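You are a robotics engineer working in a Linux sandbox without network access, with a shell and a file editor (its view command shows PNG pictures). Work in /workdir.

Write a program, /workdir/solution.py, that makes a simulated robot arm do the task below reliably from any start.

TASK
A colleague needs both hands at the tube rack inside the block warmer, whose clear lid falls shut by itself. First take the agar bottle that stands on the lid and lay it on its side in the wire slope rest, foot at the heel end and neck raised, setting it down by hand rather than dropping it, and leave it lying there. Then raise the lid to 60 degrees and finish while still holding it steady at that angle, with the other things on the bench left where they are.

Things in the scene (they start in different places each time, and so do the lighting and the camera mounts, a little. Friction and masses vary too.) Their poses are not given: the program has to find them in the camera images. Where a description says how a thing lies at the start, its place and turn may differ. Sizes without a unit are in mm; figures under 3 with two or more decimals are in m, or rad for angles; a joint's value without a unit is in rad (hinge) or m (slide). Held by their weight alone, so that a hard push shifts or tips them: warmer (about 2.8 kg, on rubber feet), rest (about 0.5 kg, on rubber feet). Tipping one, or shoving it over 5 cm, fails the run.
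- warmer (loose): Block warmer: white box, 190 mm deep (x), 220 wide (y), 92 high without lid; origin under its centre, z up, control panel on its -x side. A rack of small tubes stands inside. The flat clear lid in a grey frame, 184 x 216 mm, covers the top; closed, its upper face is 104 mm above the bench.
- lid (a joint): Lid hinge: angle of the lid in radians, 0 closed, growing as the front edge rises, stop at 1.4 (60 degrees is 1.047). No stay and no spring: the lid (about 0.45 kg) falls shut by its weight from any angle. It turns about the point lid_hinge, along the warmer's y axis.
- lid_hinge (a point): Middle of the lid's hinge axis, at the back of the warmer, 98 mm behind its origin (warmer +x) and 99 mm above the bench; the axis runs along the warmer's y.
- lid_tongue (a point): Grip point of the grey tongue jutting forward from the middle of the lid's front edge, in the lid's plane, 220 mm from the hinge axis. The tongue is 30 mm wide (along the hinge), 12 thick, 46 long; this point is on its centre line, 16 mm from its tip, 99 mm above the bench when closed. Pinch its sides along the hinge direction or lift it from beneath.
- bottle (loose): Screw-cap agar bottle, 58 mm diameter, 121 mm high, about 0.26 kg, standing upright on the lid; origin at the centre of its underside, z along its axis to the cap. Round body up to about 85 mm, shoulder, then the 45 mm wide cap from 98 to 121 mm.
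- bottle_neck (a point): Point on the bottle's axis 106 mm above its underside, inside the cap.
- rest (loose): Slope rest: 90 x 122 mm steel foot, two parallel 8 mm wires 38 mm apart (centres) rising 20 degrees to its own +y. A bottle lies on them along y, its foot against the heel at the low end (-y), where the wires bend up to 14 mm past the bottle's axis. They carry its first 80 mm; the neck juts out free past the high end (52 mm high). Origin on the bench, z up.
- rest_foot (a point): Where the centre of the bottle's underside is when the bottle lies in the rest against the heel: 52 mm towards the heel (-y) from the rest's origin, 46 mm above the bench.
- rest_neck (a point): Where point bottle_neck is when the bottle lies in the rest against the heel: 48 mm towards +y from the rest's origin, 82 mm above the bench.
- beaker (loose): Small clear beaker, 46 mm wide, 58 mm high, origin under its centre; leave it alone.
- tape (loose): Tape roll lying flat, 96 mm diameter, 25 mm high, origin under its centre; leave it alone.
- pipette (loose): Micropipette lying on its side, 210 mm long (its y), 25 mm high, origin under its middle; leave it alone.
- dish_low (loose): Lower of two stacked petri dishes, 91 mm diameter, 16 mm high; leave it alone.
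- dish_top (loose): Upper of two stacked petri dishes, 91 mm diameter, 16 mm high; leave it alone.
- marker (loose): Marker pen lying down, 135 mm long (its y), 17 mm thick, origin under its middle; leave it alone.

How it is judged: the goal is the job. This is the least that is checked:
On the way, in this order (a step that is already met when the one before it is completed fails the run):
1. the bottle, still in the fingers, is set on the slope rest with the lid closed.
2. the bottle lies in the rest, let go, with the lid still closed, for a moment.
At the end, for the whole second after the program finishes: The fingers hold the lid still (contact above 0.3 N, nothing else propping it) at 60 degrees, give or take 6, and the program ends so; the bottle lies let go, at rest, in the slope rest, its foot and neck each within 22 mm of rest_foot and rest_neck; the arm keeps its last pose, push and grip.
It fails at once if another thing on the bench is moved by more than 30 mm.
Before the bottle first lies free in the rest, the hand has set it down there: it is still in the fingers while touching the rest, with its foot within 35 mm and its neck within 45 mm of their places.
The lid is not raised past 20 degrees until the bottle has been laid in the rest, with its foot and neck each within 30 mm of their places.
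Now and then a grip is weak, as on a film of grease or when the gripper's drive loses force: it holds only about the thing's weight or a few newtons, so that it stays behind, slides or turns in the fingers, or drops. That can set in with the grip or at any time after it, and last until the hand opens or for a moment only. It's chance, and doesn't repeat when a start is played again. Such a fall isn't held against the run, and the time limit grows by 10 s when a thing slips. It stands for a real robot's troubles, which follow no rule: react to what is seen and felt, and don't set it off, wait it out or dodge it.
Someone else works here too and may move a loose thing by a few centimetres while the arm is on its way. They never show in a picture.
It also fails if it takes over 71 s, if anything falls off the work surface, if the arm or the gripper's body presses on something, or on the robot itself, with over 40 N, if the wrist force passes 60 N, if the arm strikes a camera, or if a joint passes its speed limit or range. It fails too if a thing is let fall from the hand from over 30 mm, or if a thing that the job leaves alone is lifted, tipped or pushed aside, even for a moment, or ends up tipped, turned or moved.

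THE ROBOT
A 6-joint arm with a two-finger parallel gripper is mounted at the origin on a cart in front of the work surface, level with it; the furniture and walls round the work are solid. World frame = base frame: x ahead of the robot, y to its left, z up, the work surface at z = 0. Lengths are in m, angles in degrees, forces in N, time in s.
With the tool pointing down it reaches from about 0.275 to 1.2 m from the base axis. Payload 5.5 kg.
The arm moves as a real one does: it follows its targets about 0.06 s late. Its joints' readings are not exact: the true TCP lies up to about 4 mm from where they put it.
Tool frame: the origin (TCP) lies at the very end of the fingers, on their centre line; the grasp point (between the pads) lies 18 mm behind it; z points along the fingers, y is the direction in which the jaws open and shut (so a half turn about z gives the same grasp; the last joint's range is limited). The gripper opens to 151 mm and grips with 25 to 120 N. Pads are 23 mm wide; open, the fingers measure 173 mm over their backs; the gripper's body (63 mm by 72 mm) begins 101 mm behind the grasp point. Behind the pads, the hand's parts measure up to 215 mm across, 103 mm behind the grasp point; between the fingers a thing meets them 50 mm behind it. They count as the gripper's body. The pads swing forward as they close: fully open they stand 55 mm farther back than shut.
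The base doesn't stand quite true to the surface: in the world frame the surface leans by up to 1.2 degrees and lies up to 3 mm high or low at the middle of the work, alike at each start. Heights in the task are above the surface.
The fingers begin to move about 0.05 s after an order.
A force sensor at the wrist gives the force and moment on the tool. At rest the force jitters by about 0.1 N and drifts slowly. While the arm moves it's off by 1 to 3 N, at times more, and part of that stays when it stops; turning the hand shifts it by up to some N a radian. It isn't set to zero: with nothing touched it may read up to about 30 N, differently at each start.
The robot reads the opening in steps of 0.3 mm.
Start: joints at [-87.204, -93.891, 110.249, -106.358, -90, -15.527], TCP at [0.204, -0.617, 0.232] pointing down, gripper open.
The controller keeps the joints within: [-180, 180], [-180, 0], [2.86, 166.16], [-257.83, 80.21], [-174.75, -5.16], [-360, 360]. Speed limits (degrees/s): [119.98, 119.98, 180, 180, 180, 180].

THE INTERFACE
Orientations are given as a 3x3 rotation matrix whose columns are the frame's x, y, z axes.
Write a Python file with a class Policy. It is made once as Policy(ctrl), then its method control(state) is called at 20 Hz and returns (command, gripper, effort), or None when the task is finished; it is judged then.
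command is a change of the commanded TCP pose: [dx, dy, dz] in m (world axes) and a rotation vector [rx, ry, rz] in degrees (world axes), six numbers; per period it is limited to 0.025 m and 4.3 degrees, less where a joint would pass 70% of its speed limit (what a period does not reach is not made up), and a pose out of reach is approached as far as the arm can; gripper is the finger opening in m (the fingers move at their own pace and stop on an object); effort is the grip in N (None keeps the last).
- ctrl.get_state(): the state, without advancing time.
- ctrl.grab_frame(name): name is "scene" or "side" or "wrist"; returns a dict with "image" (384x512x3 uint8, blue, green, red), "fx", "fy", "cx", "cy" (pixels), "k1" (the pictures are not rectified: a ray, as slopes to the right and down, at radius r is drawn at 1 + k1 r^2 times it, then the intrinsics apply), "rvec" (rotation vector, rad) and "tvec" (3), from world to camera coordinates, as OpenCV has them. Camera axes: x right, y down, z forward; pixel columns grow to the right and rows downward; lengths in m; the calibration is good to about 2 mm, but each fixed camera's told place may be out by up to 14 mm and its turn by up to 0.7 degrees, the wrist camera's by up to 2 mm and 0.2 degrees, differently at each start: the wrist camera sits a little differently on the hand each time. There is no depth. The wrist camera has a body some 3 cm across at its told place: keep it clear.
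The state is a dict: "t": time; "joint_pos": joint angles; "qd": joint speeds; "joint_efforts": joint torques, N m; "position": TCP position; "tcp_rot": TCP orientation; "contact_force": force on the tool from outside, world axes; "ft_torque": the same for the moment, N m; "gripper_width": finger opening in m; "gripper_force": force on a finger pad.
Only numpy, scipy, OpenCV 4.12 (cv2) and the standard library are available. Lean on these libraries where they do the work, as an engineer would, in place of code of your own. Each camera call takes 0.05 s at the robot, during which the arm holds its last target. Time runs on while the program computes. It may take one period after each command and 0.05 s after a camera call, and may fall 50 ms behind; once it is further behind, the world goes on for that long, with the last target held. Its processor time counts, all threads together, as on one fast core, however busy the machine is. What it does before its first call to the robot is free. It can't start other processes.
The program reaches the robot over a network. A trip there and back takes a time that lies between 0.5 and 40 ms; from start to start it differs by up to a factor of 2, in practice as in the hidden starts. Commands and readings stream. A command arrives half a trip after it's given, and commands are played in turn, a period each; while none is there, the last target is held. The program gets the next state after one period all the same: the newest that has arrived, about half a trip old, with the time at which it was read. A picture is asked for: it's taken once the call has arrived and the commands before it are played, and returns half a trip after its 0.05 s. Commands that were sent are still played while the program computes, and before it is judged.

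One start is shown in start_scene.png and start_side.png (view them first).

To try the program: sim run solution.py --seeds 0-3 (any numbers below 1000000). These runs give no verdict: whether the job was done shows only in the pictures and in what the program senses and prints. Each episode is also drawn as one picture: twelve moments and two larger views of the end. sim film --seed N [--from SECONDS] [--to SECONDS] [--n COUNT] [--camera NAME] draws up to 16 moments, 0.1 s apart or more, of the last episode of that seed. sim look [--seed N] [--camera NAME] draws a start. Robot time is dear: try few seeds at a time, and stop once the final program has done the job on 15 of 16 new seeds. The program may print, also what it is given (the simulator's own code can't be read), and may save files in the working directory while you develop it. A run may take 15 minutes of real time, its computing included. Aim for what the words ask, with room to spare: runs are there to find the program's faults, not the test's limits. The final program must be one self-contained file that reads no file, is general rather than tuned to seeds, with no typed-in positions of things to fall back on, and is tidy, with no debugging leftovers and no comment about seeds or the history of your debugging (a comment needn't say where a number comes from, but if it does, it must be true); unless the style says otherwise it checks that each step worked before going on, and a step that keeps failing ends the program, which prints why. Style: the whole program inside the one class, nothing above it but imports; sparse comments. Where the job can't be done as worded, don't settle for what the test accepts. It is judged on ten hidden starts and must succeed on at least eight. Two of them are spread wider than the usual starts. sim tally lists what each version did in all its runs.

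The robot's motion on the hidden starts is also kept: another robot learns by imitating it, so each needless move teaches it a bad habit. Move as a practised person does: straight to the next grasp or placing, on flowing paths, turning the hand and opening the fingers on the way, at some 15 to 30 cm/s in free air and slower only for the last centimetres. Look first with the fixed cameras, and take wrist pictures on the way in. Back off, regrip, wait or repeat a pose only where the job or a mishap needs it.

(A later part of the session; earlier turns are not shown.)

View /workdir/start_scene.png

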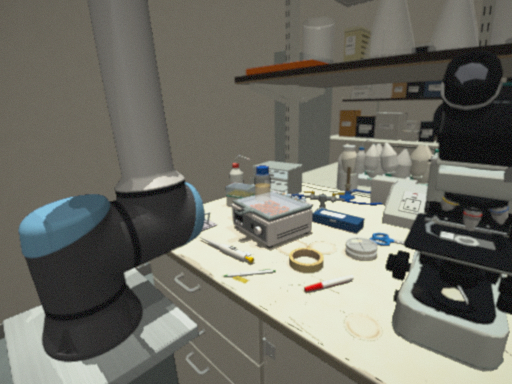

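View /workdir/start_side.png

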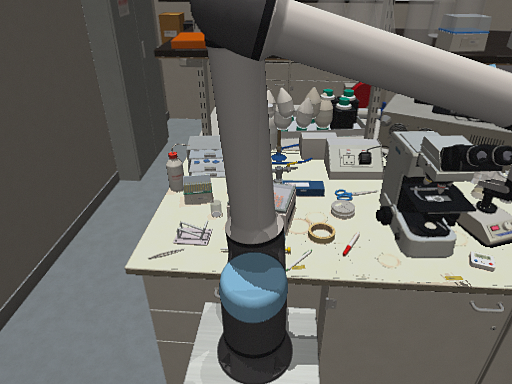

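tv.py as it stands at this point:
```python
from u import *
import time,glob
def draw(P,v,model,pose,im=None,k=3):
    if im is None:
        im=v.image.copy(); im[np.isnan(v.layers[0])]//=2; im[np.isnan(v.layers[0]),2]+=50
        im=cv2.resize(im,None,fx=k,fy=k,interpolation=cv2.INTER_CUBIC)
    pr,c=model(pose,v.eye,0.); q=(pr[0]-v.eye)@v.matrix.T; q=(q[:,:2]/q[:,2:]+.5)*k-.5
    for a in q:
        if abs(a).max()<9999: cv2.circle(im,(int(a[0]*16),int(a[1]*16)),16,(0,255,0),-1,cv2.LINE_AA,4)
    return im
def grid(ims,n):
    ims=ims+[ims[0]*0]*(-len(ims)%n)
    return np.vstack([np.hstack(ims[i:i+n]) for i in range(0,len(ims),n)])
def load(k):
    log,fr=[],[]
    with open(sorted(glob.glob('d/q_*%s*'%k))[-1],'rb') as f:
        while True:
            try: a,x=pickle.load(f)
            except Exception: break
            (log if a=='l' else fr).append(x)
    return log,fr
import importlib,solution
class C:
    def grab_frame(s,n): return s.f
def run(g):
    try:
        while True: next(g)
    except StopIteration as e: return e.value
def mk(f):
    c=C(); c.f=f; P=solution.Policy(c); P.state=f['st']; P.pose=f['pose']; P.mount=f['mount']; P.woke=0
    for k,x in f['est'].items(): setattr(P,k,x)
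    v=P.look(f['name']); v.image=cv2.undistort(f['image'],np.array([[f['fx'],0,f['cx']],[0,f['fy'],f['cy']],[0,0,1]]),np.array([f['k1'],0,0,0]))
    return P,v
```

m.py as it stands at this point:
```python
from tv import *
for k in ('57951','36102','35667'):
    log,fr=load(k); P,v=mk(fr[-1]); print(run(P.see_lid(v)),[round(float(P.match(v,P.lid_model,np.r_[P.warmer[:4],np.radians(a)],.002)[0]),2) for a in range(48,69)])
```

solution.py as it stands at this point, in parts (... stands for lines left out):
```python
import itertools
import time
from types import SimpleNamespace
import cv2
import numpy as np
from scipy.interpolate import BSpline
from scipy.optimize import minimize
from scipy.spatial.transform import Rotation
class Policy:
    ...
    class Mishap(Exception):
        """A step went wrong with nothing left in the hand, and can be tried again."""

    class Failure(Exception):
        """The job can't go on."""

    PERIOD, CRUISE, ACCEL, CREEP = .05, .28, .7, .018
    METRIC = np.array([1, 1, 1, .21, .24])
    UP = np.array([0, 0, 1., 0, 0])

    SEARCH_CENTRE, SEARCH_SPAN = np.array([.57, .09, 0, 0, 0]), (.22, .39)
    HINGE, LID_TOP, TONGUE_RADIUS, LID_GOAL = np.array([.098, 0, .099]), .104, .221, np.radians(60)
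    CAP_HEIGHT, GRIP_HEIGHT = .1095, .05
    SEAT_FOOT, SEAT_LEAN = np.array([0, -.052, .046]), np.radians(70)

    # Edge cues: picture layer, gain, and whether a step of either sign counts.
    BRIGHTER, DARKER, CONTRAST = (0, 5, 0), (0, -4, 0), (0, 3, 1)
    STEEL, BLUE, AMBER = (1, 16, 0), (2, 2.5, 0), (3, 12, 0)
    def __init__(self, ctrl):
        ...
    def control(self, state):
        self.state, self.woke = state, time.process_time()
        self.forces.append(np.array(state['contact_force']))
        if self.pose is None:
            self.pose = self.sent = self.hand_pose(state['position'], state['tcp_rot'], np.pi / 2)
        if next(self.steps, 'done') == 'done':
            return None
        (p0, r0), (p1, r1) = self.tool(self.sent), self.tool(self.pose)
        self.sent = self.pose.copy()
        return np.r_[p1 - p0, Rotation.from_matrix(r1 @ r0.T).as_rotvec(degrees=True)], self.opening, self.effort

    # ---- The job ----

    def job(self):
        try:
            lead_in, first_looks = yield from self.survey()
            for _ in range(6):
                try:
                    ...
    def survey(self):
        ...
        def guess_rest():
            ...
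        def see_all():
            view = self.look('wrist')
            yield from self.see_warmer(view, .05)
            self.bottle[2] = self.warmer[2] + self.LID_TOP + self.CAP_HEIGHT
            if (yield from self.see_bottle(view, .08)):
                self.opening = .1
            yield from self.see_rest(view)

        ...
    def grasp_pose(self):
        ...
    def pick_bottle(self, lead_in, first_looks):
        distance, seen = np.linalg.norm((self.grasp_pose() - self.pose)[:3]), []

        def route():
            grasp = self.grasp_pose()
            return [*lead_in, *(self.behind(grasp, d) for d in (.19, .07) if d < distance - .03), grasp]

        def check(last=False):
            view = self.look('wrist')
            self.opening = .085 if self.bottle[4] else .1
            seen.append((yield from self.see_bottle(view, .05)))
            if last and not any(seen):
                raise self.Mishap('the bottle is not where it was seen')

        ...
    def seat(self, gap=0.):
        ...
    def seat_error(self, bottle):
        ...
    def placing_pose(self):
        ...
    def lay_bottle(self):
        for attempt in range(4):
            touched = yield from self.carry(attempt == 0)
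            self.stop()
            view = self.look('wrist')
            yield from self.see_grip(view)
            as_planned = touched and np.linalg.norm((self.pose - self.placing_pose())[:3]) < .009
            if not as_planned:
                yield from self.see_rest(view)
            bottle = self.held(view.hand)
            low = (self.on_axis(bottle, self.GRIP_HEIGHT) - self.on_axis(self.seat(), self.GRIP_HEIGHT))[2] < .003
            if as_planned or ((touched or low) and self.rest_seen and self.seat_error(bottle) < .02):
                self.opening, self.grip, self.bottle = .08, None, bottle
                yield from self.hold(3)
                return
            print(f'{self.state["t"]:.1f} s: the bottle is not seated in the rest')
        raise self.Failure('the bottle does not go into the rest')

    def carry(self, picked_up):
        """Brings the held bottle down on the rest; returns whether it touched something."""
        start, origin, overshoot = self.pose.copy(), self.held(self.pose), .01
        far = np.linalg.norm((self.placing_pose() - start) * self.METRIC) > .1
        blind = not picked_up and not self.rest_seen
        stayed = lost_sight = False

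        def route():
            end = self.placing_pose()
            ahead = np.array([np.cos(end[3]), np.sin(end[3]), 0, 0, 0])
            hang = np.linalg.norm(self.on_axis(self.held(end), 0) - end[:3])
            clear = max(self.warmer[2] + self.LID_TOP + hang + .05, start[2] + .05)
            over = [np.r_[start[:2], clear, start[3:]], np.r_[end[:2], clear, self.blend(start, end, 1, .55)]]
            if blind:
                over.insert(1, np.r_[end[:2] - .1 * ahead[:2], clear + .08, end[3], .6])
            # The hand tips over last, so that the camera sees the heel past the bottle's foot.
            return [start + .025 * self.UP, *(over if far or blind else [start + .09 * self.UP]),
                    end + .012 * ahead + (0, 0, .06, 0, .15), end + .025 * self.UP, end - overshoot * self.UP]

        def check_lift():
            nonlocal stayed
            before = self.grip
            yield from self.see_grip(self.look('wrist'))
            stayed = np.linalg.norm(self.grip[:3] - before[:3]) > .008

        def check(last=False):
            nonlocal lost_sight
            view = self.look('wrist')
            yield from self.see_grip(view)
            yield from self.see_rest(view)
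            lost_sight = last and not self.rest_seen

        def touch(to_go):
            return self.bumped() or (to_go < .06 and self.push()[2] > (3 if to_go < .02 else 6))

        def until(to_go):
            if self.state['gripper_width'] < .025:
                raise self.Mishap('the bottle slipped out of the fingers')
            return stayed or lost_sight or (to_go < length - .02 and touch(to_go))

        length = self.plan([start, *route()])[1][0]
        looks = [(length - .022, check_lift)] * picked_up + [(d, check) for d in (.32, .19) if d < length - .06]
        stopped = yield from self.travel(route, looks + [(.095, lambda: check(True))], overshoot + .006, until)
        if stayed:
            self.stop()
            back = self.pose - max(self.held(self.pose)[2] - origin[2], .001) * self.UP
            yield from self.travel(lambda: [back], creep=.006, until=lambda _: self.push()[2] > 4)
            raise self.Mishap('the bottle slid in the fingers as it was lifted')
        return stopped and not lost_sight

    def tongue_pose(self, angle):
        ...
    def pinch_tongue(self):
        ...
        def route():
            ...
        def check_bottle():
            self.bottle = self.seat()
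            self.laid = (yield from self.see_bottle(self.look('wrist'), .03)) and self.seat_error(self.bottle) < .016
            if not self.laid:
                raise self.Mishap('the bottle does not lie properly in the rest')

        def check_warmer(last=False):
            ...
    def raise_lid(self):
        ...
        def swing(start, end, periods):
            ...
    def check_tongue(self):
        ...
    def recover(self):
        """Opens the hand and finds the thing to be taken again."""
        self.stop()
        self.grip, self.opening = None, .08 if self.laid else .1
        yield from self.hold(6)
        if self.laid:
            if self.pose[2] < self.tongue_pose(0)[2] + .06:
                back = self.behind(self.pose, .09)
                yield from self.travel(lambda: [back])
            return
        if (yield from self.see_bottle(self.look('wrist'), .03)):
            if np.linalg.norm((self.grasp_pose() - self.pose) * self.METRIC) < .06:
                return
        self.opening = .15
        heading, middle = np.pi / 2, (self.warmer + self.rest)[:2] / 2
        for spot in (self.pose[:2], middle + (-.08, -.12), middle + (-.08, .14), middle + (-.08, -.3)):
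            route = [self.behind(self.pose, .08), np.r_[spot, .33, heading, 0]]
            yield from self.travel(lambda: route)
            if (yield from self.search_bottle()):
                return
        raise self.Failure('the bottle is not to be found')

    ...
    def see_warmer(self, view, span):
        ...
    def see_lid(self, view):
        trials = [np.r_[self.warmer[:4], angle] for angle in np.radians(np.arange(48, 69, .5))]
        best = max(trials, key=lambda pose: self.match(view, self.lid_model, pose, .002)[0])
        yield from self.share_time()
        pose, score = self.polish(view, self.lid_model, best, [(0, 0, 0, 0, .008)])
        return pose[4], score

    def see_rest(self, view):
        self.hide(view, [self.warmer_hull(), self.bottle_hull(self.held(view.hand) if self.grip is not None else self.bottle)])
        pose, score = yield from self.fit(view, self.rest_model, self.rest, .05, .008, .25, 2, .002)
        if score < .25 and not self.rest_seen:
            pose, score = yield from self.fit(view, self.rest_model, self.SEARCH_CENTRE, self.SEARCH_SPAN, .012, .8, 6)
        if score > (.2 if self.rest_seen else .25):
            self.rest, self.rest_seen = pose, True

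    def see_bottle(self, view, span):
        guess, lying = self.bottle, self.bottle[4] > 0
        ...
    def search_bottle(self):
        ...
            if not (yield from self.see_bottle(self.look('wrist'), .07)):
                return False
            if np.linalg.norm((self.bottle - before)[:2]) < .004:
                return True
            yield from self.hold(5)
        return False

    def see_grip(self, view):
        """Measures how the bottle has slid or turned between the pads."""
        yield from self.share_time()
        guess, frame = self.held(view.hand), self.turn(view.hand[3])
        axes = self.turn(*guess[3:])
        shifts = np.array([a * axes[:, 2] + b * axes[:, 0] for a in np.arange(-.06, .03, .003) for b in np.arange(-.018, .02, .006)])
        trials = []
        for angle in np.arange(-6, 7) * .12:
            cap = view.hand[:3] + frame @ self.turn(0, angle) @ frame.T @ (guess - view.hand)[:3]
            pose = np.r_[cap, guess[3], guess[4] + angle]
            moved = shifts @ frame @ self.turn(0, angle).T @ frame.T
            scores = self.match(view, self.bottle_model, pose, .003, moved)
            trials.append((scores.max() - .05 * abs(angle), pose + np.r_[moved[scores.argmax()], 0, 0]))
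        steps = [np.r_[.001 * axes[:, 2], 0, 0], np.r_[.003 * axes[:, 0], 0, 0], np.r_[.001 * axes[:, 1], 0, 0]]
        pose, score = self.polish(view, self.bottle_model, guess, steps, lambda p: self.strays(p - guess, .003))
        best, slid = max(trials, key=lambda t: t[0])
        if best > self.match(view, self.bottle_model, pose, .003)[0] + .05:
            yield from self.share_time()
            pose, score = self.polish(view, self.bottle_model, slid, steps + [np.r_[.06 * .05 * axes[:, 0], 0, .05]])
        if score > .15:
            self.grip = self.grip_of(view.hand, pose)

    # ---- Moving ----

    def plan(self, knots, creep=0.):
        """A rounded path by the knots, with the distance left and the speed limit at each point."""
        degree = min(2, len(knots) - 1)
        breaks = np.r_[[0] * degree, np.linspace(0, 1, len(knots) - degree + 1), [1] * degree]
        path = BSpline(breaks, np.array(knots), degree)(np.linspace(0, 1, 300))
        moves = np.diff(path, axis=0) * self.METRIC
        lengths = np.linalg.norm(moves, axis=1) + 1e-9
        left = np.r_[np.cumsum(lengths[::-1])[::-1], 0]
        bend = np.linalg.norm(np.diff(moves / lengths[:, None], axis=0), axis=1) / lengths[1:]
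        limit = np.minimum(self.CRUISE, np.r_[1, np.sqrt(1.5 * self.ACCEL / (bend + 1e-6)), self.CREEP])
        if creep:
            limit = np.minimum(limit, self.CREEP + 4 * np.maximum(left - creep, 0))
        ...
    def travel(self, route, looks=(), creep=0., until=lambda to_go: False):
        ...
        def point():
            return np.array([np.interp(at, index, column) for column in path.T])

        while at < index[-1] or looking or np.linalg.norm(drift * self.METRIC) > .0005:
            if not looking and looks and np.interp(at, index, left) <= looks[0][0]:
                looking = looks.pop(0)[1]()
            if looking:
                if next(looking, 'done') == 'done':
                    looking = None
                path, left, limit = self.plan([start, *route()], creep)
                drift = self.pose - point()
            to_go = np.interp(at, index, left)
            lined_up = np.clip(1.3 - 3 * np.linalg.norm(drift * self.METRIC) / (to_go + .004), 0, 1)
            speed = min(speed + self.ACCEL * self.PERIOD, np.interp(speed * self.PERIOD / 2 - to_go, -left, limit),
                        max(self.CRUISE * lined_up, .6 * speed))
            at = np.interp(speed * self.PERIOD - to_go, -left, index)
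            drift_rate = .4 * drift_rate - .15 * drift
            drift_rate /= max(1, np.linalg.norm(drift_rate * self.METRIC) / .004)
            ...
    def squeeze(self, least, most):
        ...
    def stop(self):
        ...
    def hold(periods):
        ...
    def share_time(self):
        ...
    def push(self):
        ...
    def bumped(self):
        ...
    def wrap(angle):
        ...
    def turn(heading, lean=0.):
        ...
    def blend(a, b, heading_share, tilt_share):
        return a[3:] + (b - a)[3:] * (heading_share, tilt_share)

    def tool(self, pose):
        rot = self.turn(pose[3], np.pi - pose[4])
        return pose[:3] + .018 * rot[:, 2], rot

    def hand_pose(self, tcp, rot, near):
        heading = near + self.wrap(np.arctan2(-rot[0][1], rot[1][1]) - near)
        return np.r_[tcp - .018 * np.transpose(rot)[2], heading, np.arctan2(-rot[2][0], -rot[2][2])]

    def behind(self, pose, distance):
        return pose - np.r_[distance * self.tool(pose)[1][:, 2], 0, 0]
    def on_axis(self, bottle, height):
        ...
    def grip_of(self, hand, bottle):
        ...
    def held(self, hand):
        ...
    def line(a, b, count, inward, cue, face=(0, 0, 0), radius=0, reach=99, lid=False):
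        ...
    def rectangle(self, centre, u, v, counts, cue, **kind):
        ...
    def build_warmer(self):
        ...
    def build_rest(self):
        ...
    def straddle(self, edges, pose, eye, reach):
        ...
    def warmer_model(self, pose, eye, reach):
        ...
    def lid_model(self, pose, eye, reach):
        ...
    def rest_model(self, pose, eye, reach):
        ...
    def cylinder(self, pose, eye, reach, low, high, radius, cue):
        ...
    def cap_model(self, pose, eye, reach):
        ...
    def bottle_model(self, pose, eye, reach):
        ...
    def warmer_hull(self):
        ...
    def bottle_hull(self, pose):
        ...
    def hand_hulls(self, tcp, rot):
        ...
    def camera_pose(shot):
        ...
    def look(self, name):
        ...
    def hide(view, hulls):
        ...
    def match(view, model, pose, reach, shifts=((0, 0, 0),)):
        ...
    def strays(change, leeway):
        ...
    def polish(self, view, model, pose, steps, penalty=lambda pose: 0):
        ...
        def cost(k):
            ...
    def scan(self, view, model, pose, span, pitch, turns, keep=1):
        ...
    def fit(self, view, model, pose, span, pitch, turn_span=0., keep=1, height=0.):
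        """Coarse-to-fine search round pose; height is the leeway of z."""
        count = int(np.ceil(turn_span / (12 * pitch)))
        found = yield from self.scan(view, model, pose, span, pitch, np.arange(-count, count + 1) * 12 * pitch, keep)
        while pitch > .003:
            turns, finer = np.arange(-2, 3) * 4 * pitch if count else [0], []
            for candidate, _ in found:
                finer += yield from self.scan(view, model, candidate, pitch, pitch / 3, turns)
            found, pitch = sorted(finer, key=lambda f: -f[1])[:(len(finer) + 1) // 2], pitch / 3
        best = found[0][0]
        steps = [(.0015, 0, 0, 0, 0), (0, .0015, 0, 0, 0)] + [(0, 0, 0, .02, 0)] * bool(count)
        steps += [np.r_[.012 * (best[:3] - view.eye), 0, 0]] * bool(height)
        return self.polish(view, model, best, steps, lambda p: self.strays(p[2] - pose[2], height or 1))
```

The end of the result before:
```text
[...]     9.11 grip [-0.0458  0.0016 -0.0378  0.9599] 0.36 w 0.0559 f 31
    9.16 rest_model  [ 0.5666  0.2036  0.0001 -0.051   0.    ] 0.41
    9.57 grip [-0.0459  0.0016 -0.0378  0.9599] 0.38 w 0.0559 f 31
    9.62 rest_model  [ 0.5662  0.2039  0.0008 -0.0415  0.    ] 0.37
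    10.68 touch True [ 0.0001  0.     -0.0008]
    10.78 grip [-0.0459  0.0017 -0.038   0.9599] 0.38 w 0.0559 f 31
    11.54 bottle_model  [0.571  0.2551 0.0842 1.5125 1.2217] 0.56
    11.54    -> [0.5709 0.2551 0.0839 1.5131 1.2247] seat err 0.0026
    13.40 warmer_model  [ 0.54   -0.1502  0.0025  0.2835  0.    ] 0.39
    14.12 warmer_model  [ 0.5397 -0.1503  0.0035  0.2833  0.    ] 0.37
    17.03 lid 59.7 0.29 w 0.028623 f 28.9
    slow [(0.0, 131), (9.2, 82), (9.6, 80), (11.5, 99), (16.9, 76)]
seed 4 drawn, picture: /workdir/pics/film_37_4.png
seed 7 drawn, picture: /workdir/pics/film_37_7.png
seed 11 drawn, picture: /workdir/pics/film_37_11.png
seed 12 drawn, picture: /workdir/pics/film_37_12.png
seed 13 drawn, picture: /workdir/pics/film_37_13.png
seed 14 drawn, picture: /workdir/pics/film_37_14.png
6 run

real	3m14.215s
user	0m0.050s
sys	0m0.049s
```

```bash
cd /workdir; cat > m.py <<'E'
from tv import *
for k,t in (('16291',8.68),('_415',8.43),('39219',10.44),('36002',8.74)):
    log,fr=load(k); print(k)
    for l in log:
        if t-.6<l['t']<t+.4: print(round(l['t'],2),l['pose'][2].round(4),l['position'][2].round(4),l['contact_force'].round(1),round(l['gripper_width'],4))
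log,fr=load('36002')
p=np.array([l['position'] for l in log]);t=np.array([l['t'] for l in log]); v=np.linalg.norm(np.diff(p,axis=0),axis=1)/np.diff(t)
print(' '.join('%d'%(x*100) for x in v))
E
python3 m.py
```

```text
16291
8.08 0.0895 0.0834 [  3.1 -10.7  -1.2] 0.0559
8.13 0.085 0.0776 [  3.1 -10.7  -1.2] 0.0559
8.18 0.0811 0.0723 [  3.3 -11.2  -2.5] 0.0559
8.23 0.0779 0.0677 [  4.2 -11.6  -2.1] 0.0559
8.28 0.0752 0.0638 [  3.8 -11.9  -1.8] 0.0559
8.33 0.073 0.0605 [  3.7 -11.5  -2.1] 0.0559
8.38 0.0711 0.0578 [  3.7 -11.6  -1.9] 0.0559
8.43 0.0696 0.0555 [  3.1 -11.5  -1.5] 0.0559
8.48 0.0683 0.0536 [  3.6 -11.6  -1.6] 0.0559
8.53 0.0673 0.0521 [  3.4 -11.8  -1.2] 0.0559
8.58 0.0664 0.0508 [  3.7 -11.5  -0.8] 0.0559
8.63 0.0655 0.0498 [  3.9 -11.8  -1.1] 0.0559
8.68 0.0664 0.049 [  5.9 -13.4   4.2] 0.0559
8.79 0.0664 0.0486 [  7.4 -13.    2.3] 0.0559
8.84 0.0664 0.0489 [  4.6 -12.4   0.3] 0.0559
8.89 0.0664 0.049 [  3.5 -11.7   1.2] 0.0609
8.94 0.0681 0.049 [  3.4 -11.8   1.3] 0.0688
8.99 0.0715 0.0492 [  3.6 -11.9   0.1] 0.077
9.04 0.0766 0.0505 [  3.6 -12.1  -0.1] 0.0799
_415
7.83 0.0869 0.083 [ 4.6 17.1 -6.4] 0.0559
7.88 0.0816 0.0761 [ 5.1 17.3 -6.8] 0.0559
7.93 0.0771 0.0699 [ 4.7 17.2 -6.5] 0.0559
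7.98 0.0734 0.0644 [ 4.3 16.7 -6.9] 0.0559
8.03 0.0704 0.0599 [ 4.7 16.4 -7. ] 0.0559
8.08 0.0679 0.0561 [ 4.2 16.5 -6.9] 0.0559
8.13 0.0659 0.053 [ 4.3 16.6 -6.8] 0.0559
8.18 0.0642 0.0505 [ 4.9 16.3 -6.6] 0.0559
8.23 0.0629 0.0484 [ 4.9 17.  -6.7] 0.0559
8.28 0.0617 0.0467 [ 4.7 16.2 -6. ] 0.0559
8.33 0.0608 0.0454 [ 4.6 16.1 -6.5] 0.0559
8.38 0.0599 0.0442 [ 5.  16.1 -6.2] 0.0559
8.43 0.0607 0.0433 [ 5.8 15.9 -3.5] 0.0559
8.54 0.0607 0.0428 [ 8.3 15.5 -3.6] 0.0559
8.59 0.0607 0.0433 [ 5.9 15.9 -4.6] 0.0559
8.64 0.0607 0.0434 [ 4.7 16.5 -3.8] 0.0609
8.69 0.0624 0.0434 [ 4.6 16.5 -3.9] 0.0688
8.74 0.0658 0.0435 [ 4.8 16.4 -5. ] 0.077
8.79 0.0709 0.0449 [ 4.8 16.2 -5.6] 0.0799
39219
9.84 0.0895 0.0823 [-3.3 29.9  4.8] 0.0556
9.89 0.085 0.0767 [-3.1 29.3  4.6] 0.0556
9.94 0.0811 0.0715 [-3.4 29.4  4.5] 0.0556
9.99 0.0779 0.0669 [-3.7 29.4  4.1] 0.0556
10.04 0.0752 0.0631 [-3.6 29.2  4.4] 0.0556
10.09 0.0729 0.06 [-3.2 29.2  4.4] 0.0556
10.14 0.0711 0.0573 [-2.8 28.8  4.3] 0.0556
10.19 0.0695 0.0551 [-3.3 29.4  4.6] 0.0556
10.24 0.0683 0.0532 [-2.9 29.4  4.7] 0.0556
10.29 0.0672 0.0517 [-3.3 29.3  4.8] 0.0556
10.34 0.0663 0.0505 [-3.4 29.1  5.2] 0.0556
10.39 0.0654 0.0495 [-3.3 28.9  5.1] 0.0556
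10.44 0.0662 0.0487 [-0.8 28.9  9.2] 0.0556
10.55 0.0662 0.0484 [ 0.  29.6  7.3] 0.0556
10.6 0.0662 0.0487 [-1.8 28.7  6.4] 0.0556
10.65 0.0662 0.0487 [-3.3 29.1  8. ] 0.0619
10.7 0.0678 0.0488 [-3.1 29.1  8.2] 0.0697
10.75 0.0712 0.0491 [-3.1 28.8  6.9] 0.078
10.8 0.0763 0.0506 [-3.2 29.   6. ] 0.0799
36002
8.14 0.0714 0.0564 [ -9.7   7.  -10.5] 0.0563
8.19 0.0703 0.0548 [-10.3   7.  -10.2] 0.0563
8.24 0.0694 0.0535 [-10.3   6.8  -9.9] 0.0563
8.29 0.0685 0.0525 [-10.    6.9  -9.9] 0.0563
8.34 0.0676 0.0516 [-10.2   6.8  -9.9] 0.0563
8.39 0.0667 0.0507 [-10.4   6.7  -9.6] 0.0563
8.44 0.0658 0.0499 [-10.3   6.8  -9.8] 0.0563
8.49 0.0649 0.049 [-9.9  6.9 -9.8] 0.0563
8.54 0.064 0.0481 [-10.3   6.8 -10.1] 0.0563
8.59 0.0631 0.0472 [-10.5   7.1 -10. ] 0.0563
8.64 0.0622 0.0463 [-10.2   7.3  -9.9] 0.0563
8.69 0.0613 0.0454 [-10.3   7.2  -9.6] 0.0563
8.74 0.062 0.0446 [-8.2  5.6 -4.5] 0.0563
8.84 0.062 0.0443 [-6.7  5.8 -7.3] 0.0563
8.89 0.062 0.0445 [-10.6   7.   -6.5] 0.0625
8.94 0.0637 0.0446 [-10.3   7.1  -6.8] 0.0704
8.99 0.0671 0.0449 [-10.3   6.5  -7.8] 0.0783
9.04 0.0722 0.0465 [-10.7   6.2  -8.4] 0.0799
9.09 0.079 0.0498 [-10.6   6.6  -8.5] 0.0799
0 0 0 0 0 0 0 0 3 6 10 14 17 20 23 26 26 26 25 25 25 24 24 24 24 23 23 23 23 23 23 23 23 24 24 24 24 24 24 24 25 25 25 25 25 25 25 26 26 26 26 26 26 14 21 27 30 31 32 33 33 34 34 34 33 32 18 23 26 27 27 27 27 14 17 18 16 14 11 9 7 5 3 1 0 0 0 0 0 0 0 0 0 3 6 10 13 8 8 8 6 5 7 10 13 16 19 22 23 24 24 23 24 24 23 23 23 23 23 23 23 23 23 13 17 21 22 23 22 21 20 20 11 13 15 15 16 18 18 18 9 10 13 13 12 11 9 8 6 5 4 3 3 2 2 1 1 1 1 1 1 1 1 1 0 0 0 0 3 6 10 13 17 20 23 24 13 13 16 14 13 14 16 19 20 20 21 21 21 21 22 22 22 22 22 22 22 22 23 23 23 23 23 23 23 23 23 23 23 23 23 23 23 14 19 23 22 20 18 15 13 11 9 9 12 9 15 21 21 18 15 12 9 7 4 2 0 0 0 0 0 0 0 0 0 0 2 4 6 8 9 11 12 13 14 15 16 17 17 18 18 18 18 18 18 18 18 17 16 16 15 14 13 12 10 9 7 6 4 2 1 0 0 0
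```

```bash
cd /workdir; cat > ed.py <<'E'
s=open('solution.py').read()
def rep(a,b):
    global s
    assert s.count(a)==1,a
    s=s.replace(a,b)
def between(a,b,new):
    global s
    i=s.index(a); j=s.index(b,i); s=s[:i]+new+s[j:]
def done(): open('solution.py','w').write(s)
E
python3 - <<'E'
exec(open('ed.py').read())
between("        (p0, r0), (p1, r1)","    # ---- The job",'''        # Stay inside the controller's limits, so that the commanded pose is always known.
        step = self.twist(self.sent, self.pose)
        load = max(1, np.linalg.norm(step[:3]) / .024, np.linalg.norm(step[3:]) / .073, self.joint_load(step) / .6)
        before, self.sent = self.sent, self.sent + (self.pose - self.sent) / load
        step = self.twist(before, self.sent)
        return np.r_[step[:3], np.degrees(step[3:])], self.opening, self.effort

''')
rep("""    def hand_pose(self""","""    def twist(self, a, b):
        (p0, r0), (p1, r1) = self.tool(a), self.tool(b)
        return np.r_[p1 - p0, Rotation.from_matrix(r1 @ r0.T).as_rotvec()]

    def joint_load(self, step):
        \"\"\"The largest share of a joint's speed limit that one period's step asks for.\"\"\"
        rot, origin, columns = self.turn(np.pi), np.zeros(3), []
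        for angle, (offset, length, skew) in zip(np.radians(self.state['joint_pos']), self.LINKS):
            columns.append(np.r_[np.cross(rot[:, 2], self.state['position'] - origin), rot[:, 2]])
            rot = rot @ self.turn(angle)
            origin = origin + rot @ (length, 0, offset)
            rot = rot @ Rotation.from_euler('x', skew, degrees=True).as_matrix()
        turns = np.linalg.lstsq(np.transpose(columns), step, rcond=None)[0]
        return np.max(np.abs(turns) / self.JOINT_SPEEDS) / self.PERIOD

    def hand_pose(self""")
rep("""    UP = np.array([0, 0, 1., 0, 0])
""","""    UP = np.array([0, 0, 1., 0, 0])
    LINKS = (.1807, 0, 90), (0, -.6127, 0), (0, -.5716, 0), (.1742, 0, 90), (.1199, 0, -90), (0, 0, 0)
    JOINT_SPEEDS = np.radians([120, 120, 180, 180, 180, 180])
""")
between("    def see_grip(","    # ---- Moving",'''    def see_grip(self, view):
        """Measures how the bottle has slid or turned between the pads."""
        yield from self.share_time()
        guess, frame = self.held(view.hand), self.turn(view.hand[3])
        slides = np.stack(np.meshgrid(np.arange(-5, 6) * .004, [0], np.arange(-24, 12) * .0025), -1).reshape(-1, 3)

        def best_slide(angle):
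            cap = view.hand[:3] + frame @ self.turn(0, angle) @ frame.T @ (guess - view.hand)[:3]
            pose = np.r_[cap, guess[3], guess[4] + angle]
            shifts = slides @ self.turn(*pose[3:]).T
            scores = self.match(view, self.bottle_model, pose, .002, shifts) - np.linalg.norm(slides, axis=1)
            return pose + np.r_[shifts[scores.argmax()], 0, 0], scores.max()

        def refine(pose, turning):
            out, across, along = self.turn(*pose[3:]).T
            steps = [np.r_[d, 0, 0] for d in (.001 * along, .002 * out, .001 * across)] + [np.r_[.003 * out, 0, .05]] * turning
            return self.polish(view, self.bottle_model, pose, steps, lambda p: self.strays((p - pose)[:3], .004))

        straight, straight_score = best_slide(0)
        turned, turned_score = max((best_slide(k * .13) for k in range(-6, 7) if k), key=lambda t: t[1])
        yield from self.share_time()
        pose, score = refine(straight, False)
        if turned_score > straight_score + .04:
            yield from self.share_time()
            turned, turned_score = refine(turned, True)
            if turned_score > score + .07:
                pose, score = turned, turned_score
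        if score > .18:
            self.grip = self.grip_of(view.hand, pose)

''')
between("            before = self.grip\n","        def check(last","""            view = self.look('wrist')
            before = self.on_axis(self.held(view.hand), self.GRIP_HEIGHT)
            yield from self.see_grip(view)
            stayed = before[2] - self.on_axis(self.held(view.hand), self.GRIP_HEIGHT)[2] > .006

""")
rep("[(length - .022, check_lift)] * picked_up","[(length - .024, check_lift)] * upright")
rep("        stayed = lost_sight = False\n","        upright = picked_up and not self.bottle[4]\n        stayed = lost_sight = False\n")
rep("""            over = [np.r_[start[:2], clear, start[3:]], np.r_[end[:2], clear, self.blend(start, end, 1, .55)]]
""","""            over = [np.r_[.85 * start[:2] + .15 * end[:2], clear, self.blend(start, end, .15, .05)],
                    np.r_[end[:2], clear, self.blend(start, end, 1, .55)]]
""")
rep("return [start + .025 * self.UP, *(over","lift = max(.03, clear - start[2] - .04) if far else .03\n            return [start + lift * self.UP, *(over")
rep("""            # The hand tips over last, so that the camera sees the heel past the bottle's foot.
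            lift = max(.03, clear - start[2] - .04) if far else .03
""","""            lift = max(.03, clear - start[2] - .04) if far else .03
            # The hand tips over last, so that the camera sees the heel past the bottle's foot.
""")
rep("""        if score < .25 and not self.rest_seen:
            pose, score = yield from self.fit(view, self.rest_model, self.SEARCH_CENTRE, self.SEARCH_SPAN, .012, .8, 6)
        if score > (.2 if self.rest_seen else .25):
            self.rest, self.rest_seen = pose, True
""","""        if score < .25 and not self.rest_seen:
            other = yield from self.fit(view, self.rest_model, self.SEARCH_CENTRE, self.SEARCH_SPAN, .012, .8, 6)
            if other[1] > score + .05:
                pose, score = other
        if score > .2:
            self.rest, self.rest_seen = pose, self.rest_seen or score > .25
""")
rep("drift_rate * self.METRIC) / .004)","drift_rate * self.METRIC) / .007)")
rep("""            self.stop()
            view = self.look('wrist')
""","""            self.stop()
            self.pose[2] -= .0004
            view = self.look('wrist')
""")
rep("""        yield from self.hold(6)
        if self.laid:""","""        yield from self.hold(6)
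        self.stop()
        self.sent = self.pose.copy()
        if self.laid:""")
rep("""            self.laid = (yield from self.see_bottle(self.look('wrist'), .03)) and""","""            self.laid = (yield from self.see_bottle(self.look('wrist'), .025)) and""")
rep("""        if lying:
            steps""","""        if lying:
            yield from self.share_time()
            steps""")
rep("        best = found[0][0]\n","        best = found[0][0]\n        yield from self.share_time()\n")
done()
E
cat > m.py <<'E'
from tv import *
for k in ('39219','64001','_415','16291','11804'):
    log,fr=load(k); w=[f for f in fr if f['name']=='wrist' and 'grip' in f['est']]; print(k)
    for f in w[:6]:
        P,v=mk(f); b=P.on_axis(P.held(v.hand),.05); t=time.process_time(); run(P.see_grip(v)); print('  ',round(f['st']['t'],1),v.hand[2].round(4),P.grip,(P.on_axis(P.held(v.hand),.05)-b)*1000,round(time.process_time()-t,3))
log,fr=load('11804'); P,v=mk(fr[3]); e=[]
for a,b,c in zip(log[20:80],log[21:81],log[22:82]):
    P.state=b; st=P.twist(P.hand_pose(a['position'],a['tcp_rot'],1),P.hand_pose(b['position'],b['tcp_rot'],1)); e.append((P.joint_load(st),np.max(np.abs(b['joint_pos']-a['joint_pos'])/np.degrees(P.JOINT_SPEEDS)/.05)))
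print(np.array(e)[::8].T)
E
python3 m.py
cat > fault.py <<'E'

_P2 = Policy
class Policy(_P2):
    _n = 0; _done = False
    def control(s, st):
        r = super().control(st)
        if r is None or s._done: return r
        phase = 'bottle' if s.grip is not None else 'lid' if s.laid and s.opening == 0 and (s._n or st['gripper_force'] > 5) else None
        if phase == PHASE: s._n += 1
        elif s._n: s._done = True
        if phase == PHASE and START <= s._n < START + LEN:
            if s._n == START: s._w = st['gripper_width']; s._say('FAULT')
            return r[0], s._w + GAP, r[2]
        return r
E
mkf(){ (cat solution.py wrap.py; echo "PHASE,START,LEN,GAP=$2"; cat fault.py) > $1; }
mkf f1.py "'bottle',1,12,.004"; mkf f2.py "'bottle',26,6,.008"; mkf f3.py "'lid',20,5,.006"
F='s/ 0\.     0\.    \]/]/'
(sim run f1.py --seeds 13; sim run f2.py --seeds 14; sim run f3.py --seeds 4) | cut -c1-170 | grep -v -- '->  *\[.*\]$'
```

```text
39219
   5.4 0.1727 [-0.0437  0.0023 -0.0448  0.9599] [-7.8719 -8.2933  1.8786] 0.084
   7.2 0.1748 [-0.0454  0.0025 -0.0407  0.9599] [-5.9562 -4.9322  1.0651] 0.08
   8.6 0.2062 [-0.0462  0.0025 -0.0394  0.9599] [-0.063   0.4936 -0.1336] 0.06
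   9.1 0.1883 [-0.0461  0.0024 -0.0394  0.9599] [ 0.0852 -0.0623  0.047 ] 0.065
   9.6 0.1287 [-0.046   0.0023 -0.0394  0.9599] [ 0.2868 -0.1203  0.1215] 0.071
   10.4 0.0661 [-0.0459  0.0024 -0.0398  0.9599] [-0.0738 -0.0811  0.3348] 0.065
64001
   5.0 0.1734 [-0.0542  0.0008 -0.0207  0.9599] [12.7499  6.7886 -3.306 ] 0.073
   6.9 0.1734 [-0.0571  0.0006 -0.0165  0.9599] [17.2362  8.6386 -3.2623] 0.083
   8.5 0.2057 [-0.045   0.0016 -0.0429  0.9599] [-1.3496 -4.4183  5.23  ] 0.072
   9.0 0.1883 [-0.0449  0.0013 -0.043   0.9599] [ 0.2033 -2.6397  5.9862] 0.085
   9.5 0.1289 [-0.0448  0.0013 -0.043   0.9599] [ 0.1896 -0.5859  5.2608] 0.072
   10.7 0.0605 [-0.045   0.0014 -0.043   0.9599] [0.2244 0.4529 5.2581] 0.07
_415
   5.5 0.1733 [-0.0475  0.0008 -0.039   0.9599] [-3.125  -3.4467  1.7735] 0.077
   6.7 0.2063 [-0.043   0.0005 -0.0452  0.9599] [-0.5815 -8.5096  3.6723] 0.086
   7.2 0.1871 [-0.043   0.0007 -0.0447  0.9599] [ 0.6338 -5.9248  4.415 ] 0.071
   7.6 0.1307 [-0.0431  0.0004 -0.0447  0.9599] [ 0.7406 -3.5014  5.7813] 0.079
   8.4 0.0606 [-0.0432  0.0009 -0.0447  0.9599] [-0.4725 -0.1875  0.6573] 0.053
16291
   5.7 0.1736 [-0.0469  0.0003 -0.0382  0.9599] [-2.4738 -3.3878  0.7594] 0.085
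   6.8 0.2075 [-0.0468  0.0003 -0.0386  0.9599] [-0.0916 -0.4486  0.3704] 0.073
   7.4 0.1912 [-0.0466  0.0003 -0.0387  0.9599] [ 0.0718 -0.2231  0.1598] 0.084
   7.8 0.1286 [-0.0465  0.0003 -0.0391  0.9599] [ 0.0059 -0.082   0.1522] 0.064
   8.7 0.0663 [-0.0465  0.0003 -0.0387  0.9599] [ 0.0029 -0.0624 -0.012 ] 0.058
11804
   5.3 0.1731 [-0.0488  0.001  -0.0341  0.9599] [-0.85    0.5267  0.    ] 0.07
   6.5 0.2086 [-0.0485  0.0008 -0.0352  0.9599] [ 0.1422 -0.8043  0.8449] 0.068
   8.8 0.1893 [-0.0487  0.001  -0.0344  0.9599] [-0.1255  0.1182 -0.5365] 0.055
   9.6 0.1329 [-0.0485  0.0009 -0.0349  0.9599] [-0.012  -0.1385  0.202 ] 0.065
   10.6 0.0657 [-0.0485  0.0009 -0.035   0.9599] [-0.0034  0.0071  0.0238] 0.076
[[0.1454 0.1699 0.1433 0.1173 0.1753 0.1691 0.1955 0.3388]
 [0.1454 0.1718 0.1449 0.1165 0.1762 0.1698 0.195  0.3263]]
seed 13: ran (17.66 s)
  peaks (forces smoothed over 0.04 s; joint_speed as a share of its limit): {'wrist_N': 17.11, 'joint_speed': 0.36}; upsets: ['rest was moved 32 mm at 8.1 s']
  printed:
    d/q_19485_55567.pkl
    0.51 warmer_model W [ 0.6155  0.0509  0.     -0.0418  0.    ] 0.46
    0.56 cap_model  [0.6459 0.0369 0.2135 0.     0.    ] 0.70
    1.01 rest_model W [0.4728 0.3129 0.     0.3705 0.    ] 0.39
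    3.32 warmer_model  [ 0.6031  0.0433  0.0042 -0.0382  0.    ] 0.29
    3.37 bottle_model  [0.6362 0.0398 0.2137 0.     0.    ] 0.48
    3.42 rest_model  [0.4776 0.3241 0.0005 0.3687 0.    ] 0.26
    3.97 bottle_model  [0.637  0.0412 0.2123 0.     0.    ] 0.44
    4.38 bottle_model  [0.632  0.0326 0.2149 0.     0.    ] 0.47
    5.22 FAULT
    5.62 grip [-0.0317  0.0007 -0.0298  0.9599] 0.41 w 0.0599 f 0
    5.7 s: the bottle slid in the fingers as it was lifted
    6.12 bottle_model  [0.6296 0.0325 0.2151 0.     0.    ] 0.45
    7.53 grip [-0.0478  0.0023 -0.0383  0.9599] 0.35 w 0.0553 f 30
    8.68 grip [-0.0476  0.0024 -0.0387  0.9599] 0.41 w 0.0553 f 30
    8.73 rest_model  [0.4613 0.2882 0.0017 0.3807 0.    ] 0.42
    9.19 grip [-0.0474  0.0025 -0.0389  0.9599] 0.41 w 0.0553 f 30
    9.24 rest_model  [0.4615 0.2878 0.0018 0.3787 0.    ] 0.40
    9.54 grip [-0.0474  0.0023 -0.0387  0.9599] 0.42 w 0.0553 f 30
    9.59 rest_model  [0.462  0.2878 0.0019 0.3792 0.    ] 0.37
    10.29 touch True [-0.0001  0.0003  0.0055]
    10.45 grip [-0.0474  0.0024 -0.039   0.9599] 0.44 w 0.0553 f 30
    11.15 bottle_model  [0.4442 0.3366 0.0857 1.9435 1.2217] 0.58
    11.20    -> [0.4443 0.3365 0.0861 1.943  1.2187] seat err 0.0020
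    12.81 warmer_model  [ 0.6045  0.044   0.0017 -0.0339  0.    ] 0.38
    13.46 warmer_model  [ 0.6062  0.0445 -0.     -0.0334  0.    ] 0.38
    16.36 lid 60.2 0.34 w 0.028952 f 29.8
    slow [(0.0, 148), (9.5, 79), (16.3, 85)]
seed 13 drawn, picture: /workdir/pics/film_38_13.png
1 run
seed 14: stopped at 12.00 s: the force at the wrist passed 60 N (12.0 s)
  peaks (forces smoothed over 0.04 s; joint_speed as a share of its limit): {'wrist_N': 63.95, 'joint_speed': 0.43}
  printed:
    d/q_19590_24530.pkl
    0.62 warmer_model W [ 0.5478 -0.1341  0.      0.3189  0.    ] 0.37
    0.67 cap_model  [ 0.5318 -0.1502  0.2135  0.      0.    ] 0.74
    1.07 rest_model W [ 0.5658  0.2076  0.     -0.0326  0.    ] 0.32
    2.98 warmer_model  [ 0.5427 -0.1478  0.0034  0.286   0.    ] 0.38
    3.02 bottle_model  [ 0.5329 -0.1565  0.2137  0.      0.    ] 0.45
    3.08 rest_model  [ 0.568   0.2113  0.     -0.0234  0.    ] 0.30
    3.58 bottle_model  [ 0.5412 -0.1543  0.2125  0.      0.    ] 0.47
    4.00 bottle_model  [ 0.5298 -0.16    0.2161  0.      0.    ] 0.43
    5.32 grip [-0.043   0.0015 -0.0455  0.9599] 0.35 w 0.0563 f 31
    6.22 FAULT
    6.62 grip [-0.043   0.0015 -0.0455  0.9599] -0.01 w 0.0642 f 0
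    6.67 rest_model  [ 0.5664  0.2045 -0.0001 -0.051   0.    ] 0.24
    6.9 s: the bottle slipped out of the fingers
    7.33 bottle_model  [ 0.4938 -0.196   0.2161  0.      0.    ] -0.00
    8.49 bottle_model  [ 0.4067 -0.2838  0.2169  0.      0.    ] -0.00
    8.79 bottle_model  [ 0.7042 -0.0186  0.1361 -2.7632  1.5708] 0.23
    8.99 bottle_model  [0.6419 0.2535 0.0842 4.0039 1.2217] 0.22
    9.04 bottle_model W [0.7857 0.0833 0.1103 0.     0.    ] 0.30
    9.84 bottle_model W [0.7214 0.0851 0.0269 1.1923 1.5708] 0.44
    10.01 bottle_model  [0.722  0.0852 0.0257 1.1919 1.5708] 0.45
    10.06    -> [0.7219 0.0844 0.0253 1.1774 1.6144] seat err 0.2354
    11.28 bottle_model  [0.7205 0.0848 0.0222 1.198  1.6144] 0.49
    11.32    -> [0.7203 0.0841 0.0204 1.1965 1.6581] seat err 0.2358
    11.73 bottle_model  [0.7205 0.0845 0.0198 1.1985 1.6581] 0.48
    11.78    -> [0.7205 0.0843 0.0198 1.1972 1.6744] seat err 0.2360
    12.0 s: bumped into something on the way to the bottle
seed 14 drawn, picture: /workdir/pics/film_39_14.png
1 run
seed 4: ran (18.82 s)
  peaks (forces smoothed over 0.04 s; joint_speed as a share of its limit): {'wrist_N': 14.77, 'joint_speed': 0.49}
  printed:
    d/q_19670_9129.pkl
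    0.47 warmer_model W [ 0.5715 -0.0237  0.      0.0016  0.    ] 0.36
    0.52 cap_model  [0.5999 0.0232 0.2135 0.     0.    ] 0.69
    0.92 rest_model W [0.6721 0.3045 0.     0.274  0.    ] 0.30
    3.12 warmer_model  [ 0.5687 -0.0296  0.0054  0.0285  0.    ] 0.30
    3.17 bottle_model  [0.593  0.0149 0.2174 0.     0.    ] 0.50
    3.23 rest_model  [0.6998 0.3278 0.0003 0.2135 0.    ] 0.10
    3.52 rest_model W [ 0.5449  0.1866  0.     -0.4836  0.    ] 0.24
    3.78 bottle_model  [0.5963 0.0164 0.2156 0.     0.    ] 0.47
    4.19 bottle_model  [0.5975 0.0177 0.2152 0.     0.    ] 0.48
    5.45 grip [-0.0488  0.001  -0.0341  0.9599] 0.39 w 0.0559 f 30
    6.11 grip [-0.049   0.001  -0.0339  0.9599] 0.38 w 0.0559 f 30
    6.16 rest_model  [ 0.5448  0.1782 -0.0003 -0.508   0.    ] 0.35
    6.62 grip [-0.049   0.001  -0.0341  0.9599] 0.44 w 0.0559 f 30
    6.67 rest_model  [ 0.5446  0.1788 -0.0006 -0.5072  0.    ] 0.45
    6.98 grip [-0.0485  0.0009 -0.035   0.9599] 0.44 w 0.0559 f 30
    7.03 rest_model  [ 0.5444  0.1784 -0.0009 -0.5079  0.    ] 0.44
    7.93 touch True [0.0001 0.     0.0023]
    8.04 grip [-0.0485  0.0009 -0.035   0.9599] 0.44 w 0.0559 f 31
    8.76 bottle_model  [0.5709 0.2228 0.0829 1.0491 1.2217] 0.58
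    8.81    -> [0.5709 0.2229 0.0828 1.0493 1.2249] seat err 0.0018
    10.02 warmer_model  [ 0.5679 -0.0292  0.0016  0.0214  0.    ] 0.38
    10.68 warmer_model  [ 0.5689 -0.0287  0.0005  0.0231  0.    ] 0.37
    12.43 FAULT
    12.9 s: the tongue slipped out of the fingers
    13.93 warmer_model  [ 0.5673 -0.0292  0.0013  0.0135  0.    ] 0.36
    14.59 warmer_model  [ 0.5698 -0.0283 -0.0011  0.0124  0.    ] 0.37
    17.51 lid 59.9 0.29 w 0.028952 f 29.5
    slow [(0.0, 140), (3.2, 86), (6.7, 84), (7.0, 77), (17.4, 82)]
seed 4 drawn, picture: /workdir/pics/film_40_4.png
1 run
```

View /workdir/pics/film_39_14.png

```bash
cd /workdir; cat > m.py <<'E'
from tv import *
log,fr=load('24530'); w=[f for f in fr if f['name']=='wrist'][-5:]; A=[]
for f in w:
    P,v=mk(f); A.append(draw(P,v,P.bottle_model,P.bottle,k=1))
log,fr=load('64001'); w=[f for f in fr if f['name']=='wrist' and 'grip' in f['est']]
for f in w[:3]:
    P,v=mk(f); run(P.see_grip(v)); A.append(draw(P,v,P.bottle_model,P.held(v.hand),k=2)[200:584,300:812])
cv2.imwrite('a.png',cv2.convertScaleAbs(grid(A,4),alpha=1.3))
log,fr=load('24530')
for l in log[-12:]: print(round(l['t'],2),l['pose'],l['position'],l['contact_force'].round(1))
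E
python3 m.py
```

View /workdir/a.png

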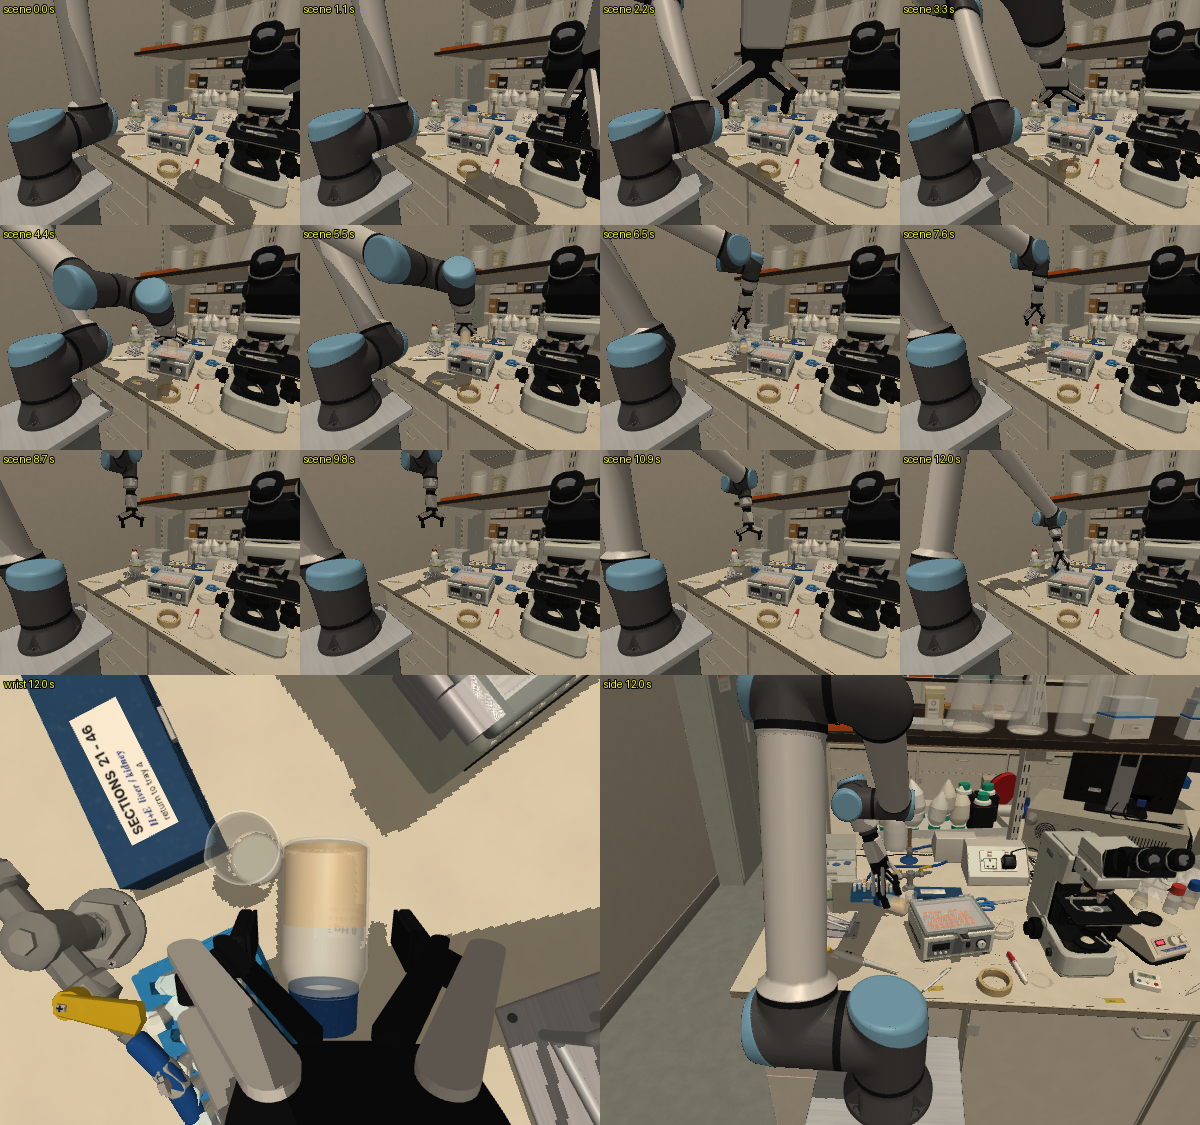

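```text
11.38 [ 0.7126  0.0626  0.1374  1.1838 -0.3202] [0.7124 0.0634 0.1431] [ 9.1  4.4 -2.7]
11.43 [ 0.7111  0.0593  0.1243  1.1872 -0.3278] [0.7122 0.0603 0.133 ] [ 8.9  6.5 -1.7]
11.47 [ 0.7094  0.0555  0.1106  1.1899 -0.3341] [0.7111 0.0575 0.1218] [ 8.   6.6 -2.6]
11.53 [ 0.7078  0.0516  0.0969  1.192  -0.3388] [0.7096 0.0542 0.1091] [ 6.8  6.9 -2.9]
11.57 [ 0.7062  0.0479  0.0844  1.1935 -0.3423] [0.7078 0.0506 0.0955] [ 8.7  7.3 -3. ]
11.62 [ 0.7048  0.0444  0.0732  1.1945 -0.3447] [0.7059 0.0467 0.0818] [ 8.6  7.4 -4. ]
11.73 [ 0.7035  0.0413  0.0632  1.1952 -0.3463] [0.7025 0.0418 0.0646] [7.3 8.  1.9]
11.78 [ 0.7024  0.0385  0.0545  1.1958 -0.3498] [0.7033 0.0392 0.0579] [ 9.   6.4 -1. ]
11.83 [ 0.7015  0.036   0.047   1.1963 -0.3536] [0.7019 0.0361 0.0481] [ 7.9  5.6 -4.3]
11.88 [ 0.7007  0.034   0.0406  1.1966 -0.3568] [0.7003 0.0332 0.0388] [ 7.6  7.  -5.3]
11.93 [ 0.7     0.0323  0.0354  1.1968 -0.3594] [0.6991 0.0306 0.0309] [ 7.7  6.6 -4.6]
11.98 [ 0.7012  0.0343  0.0418  1.1966 -0.3561] [0.699  0.0285 0.025 ] [-10.   34.7  77. ]
```

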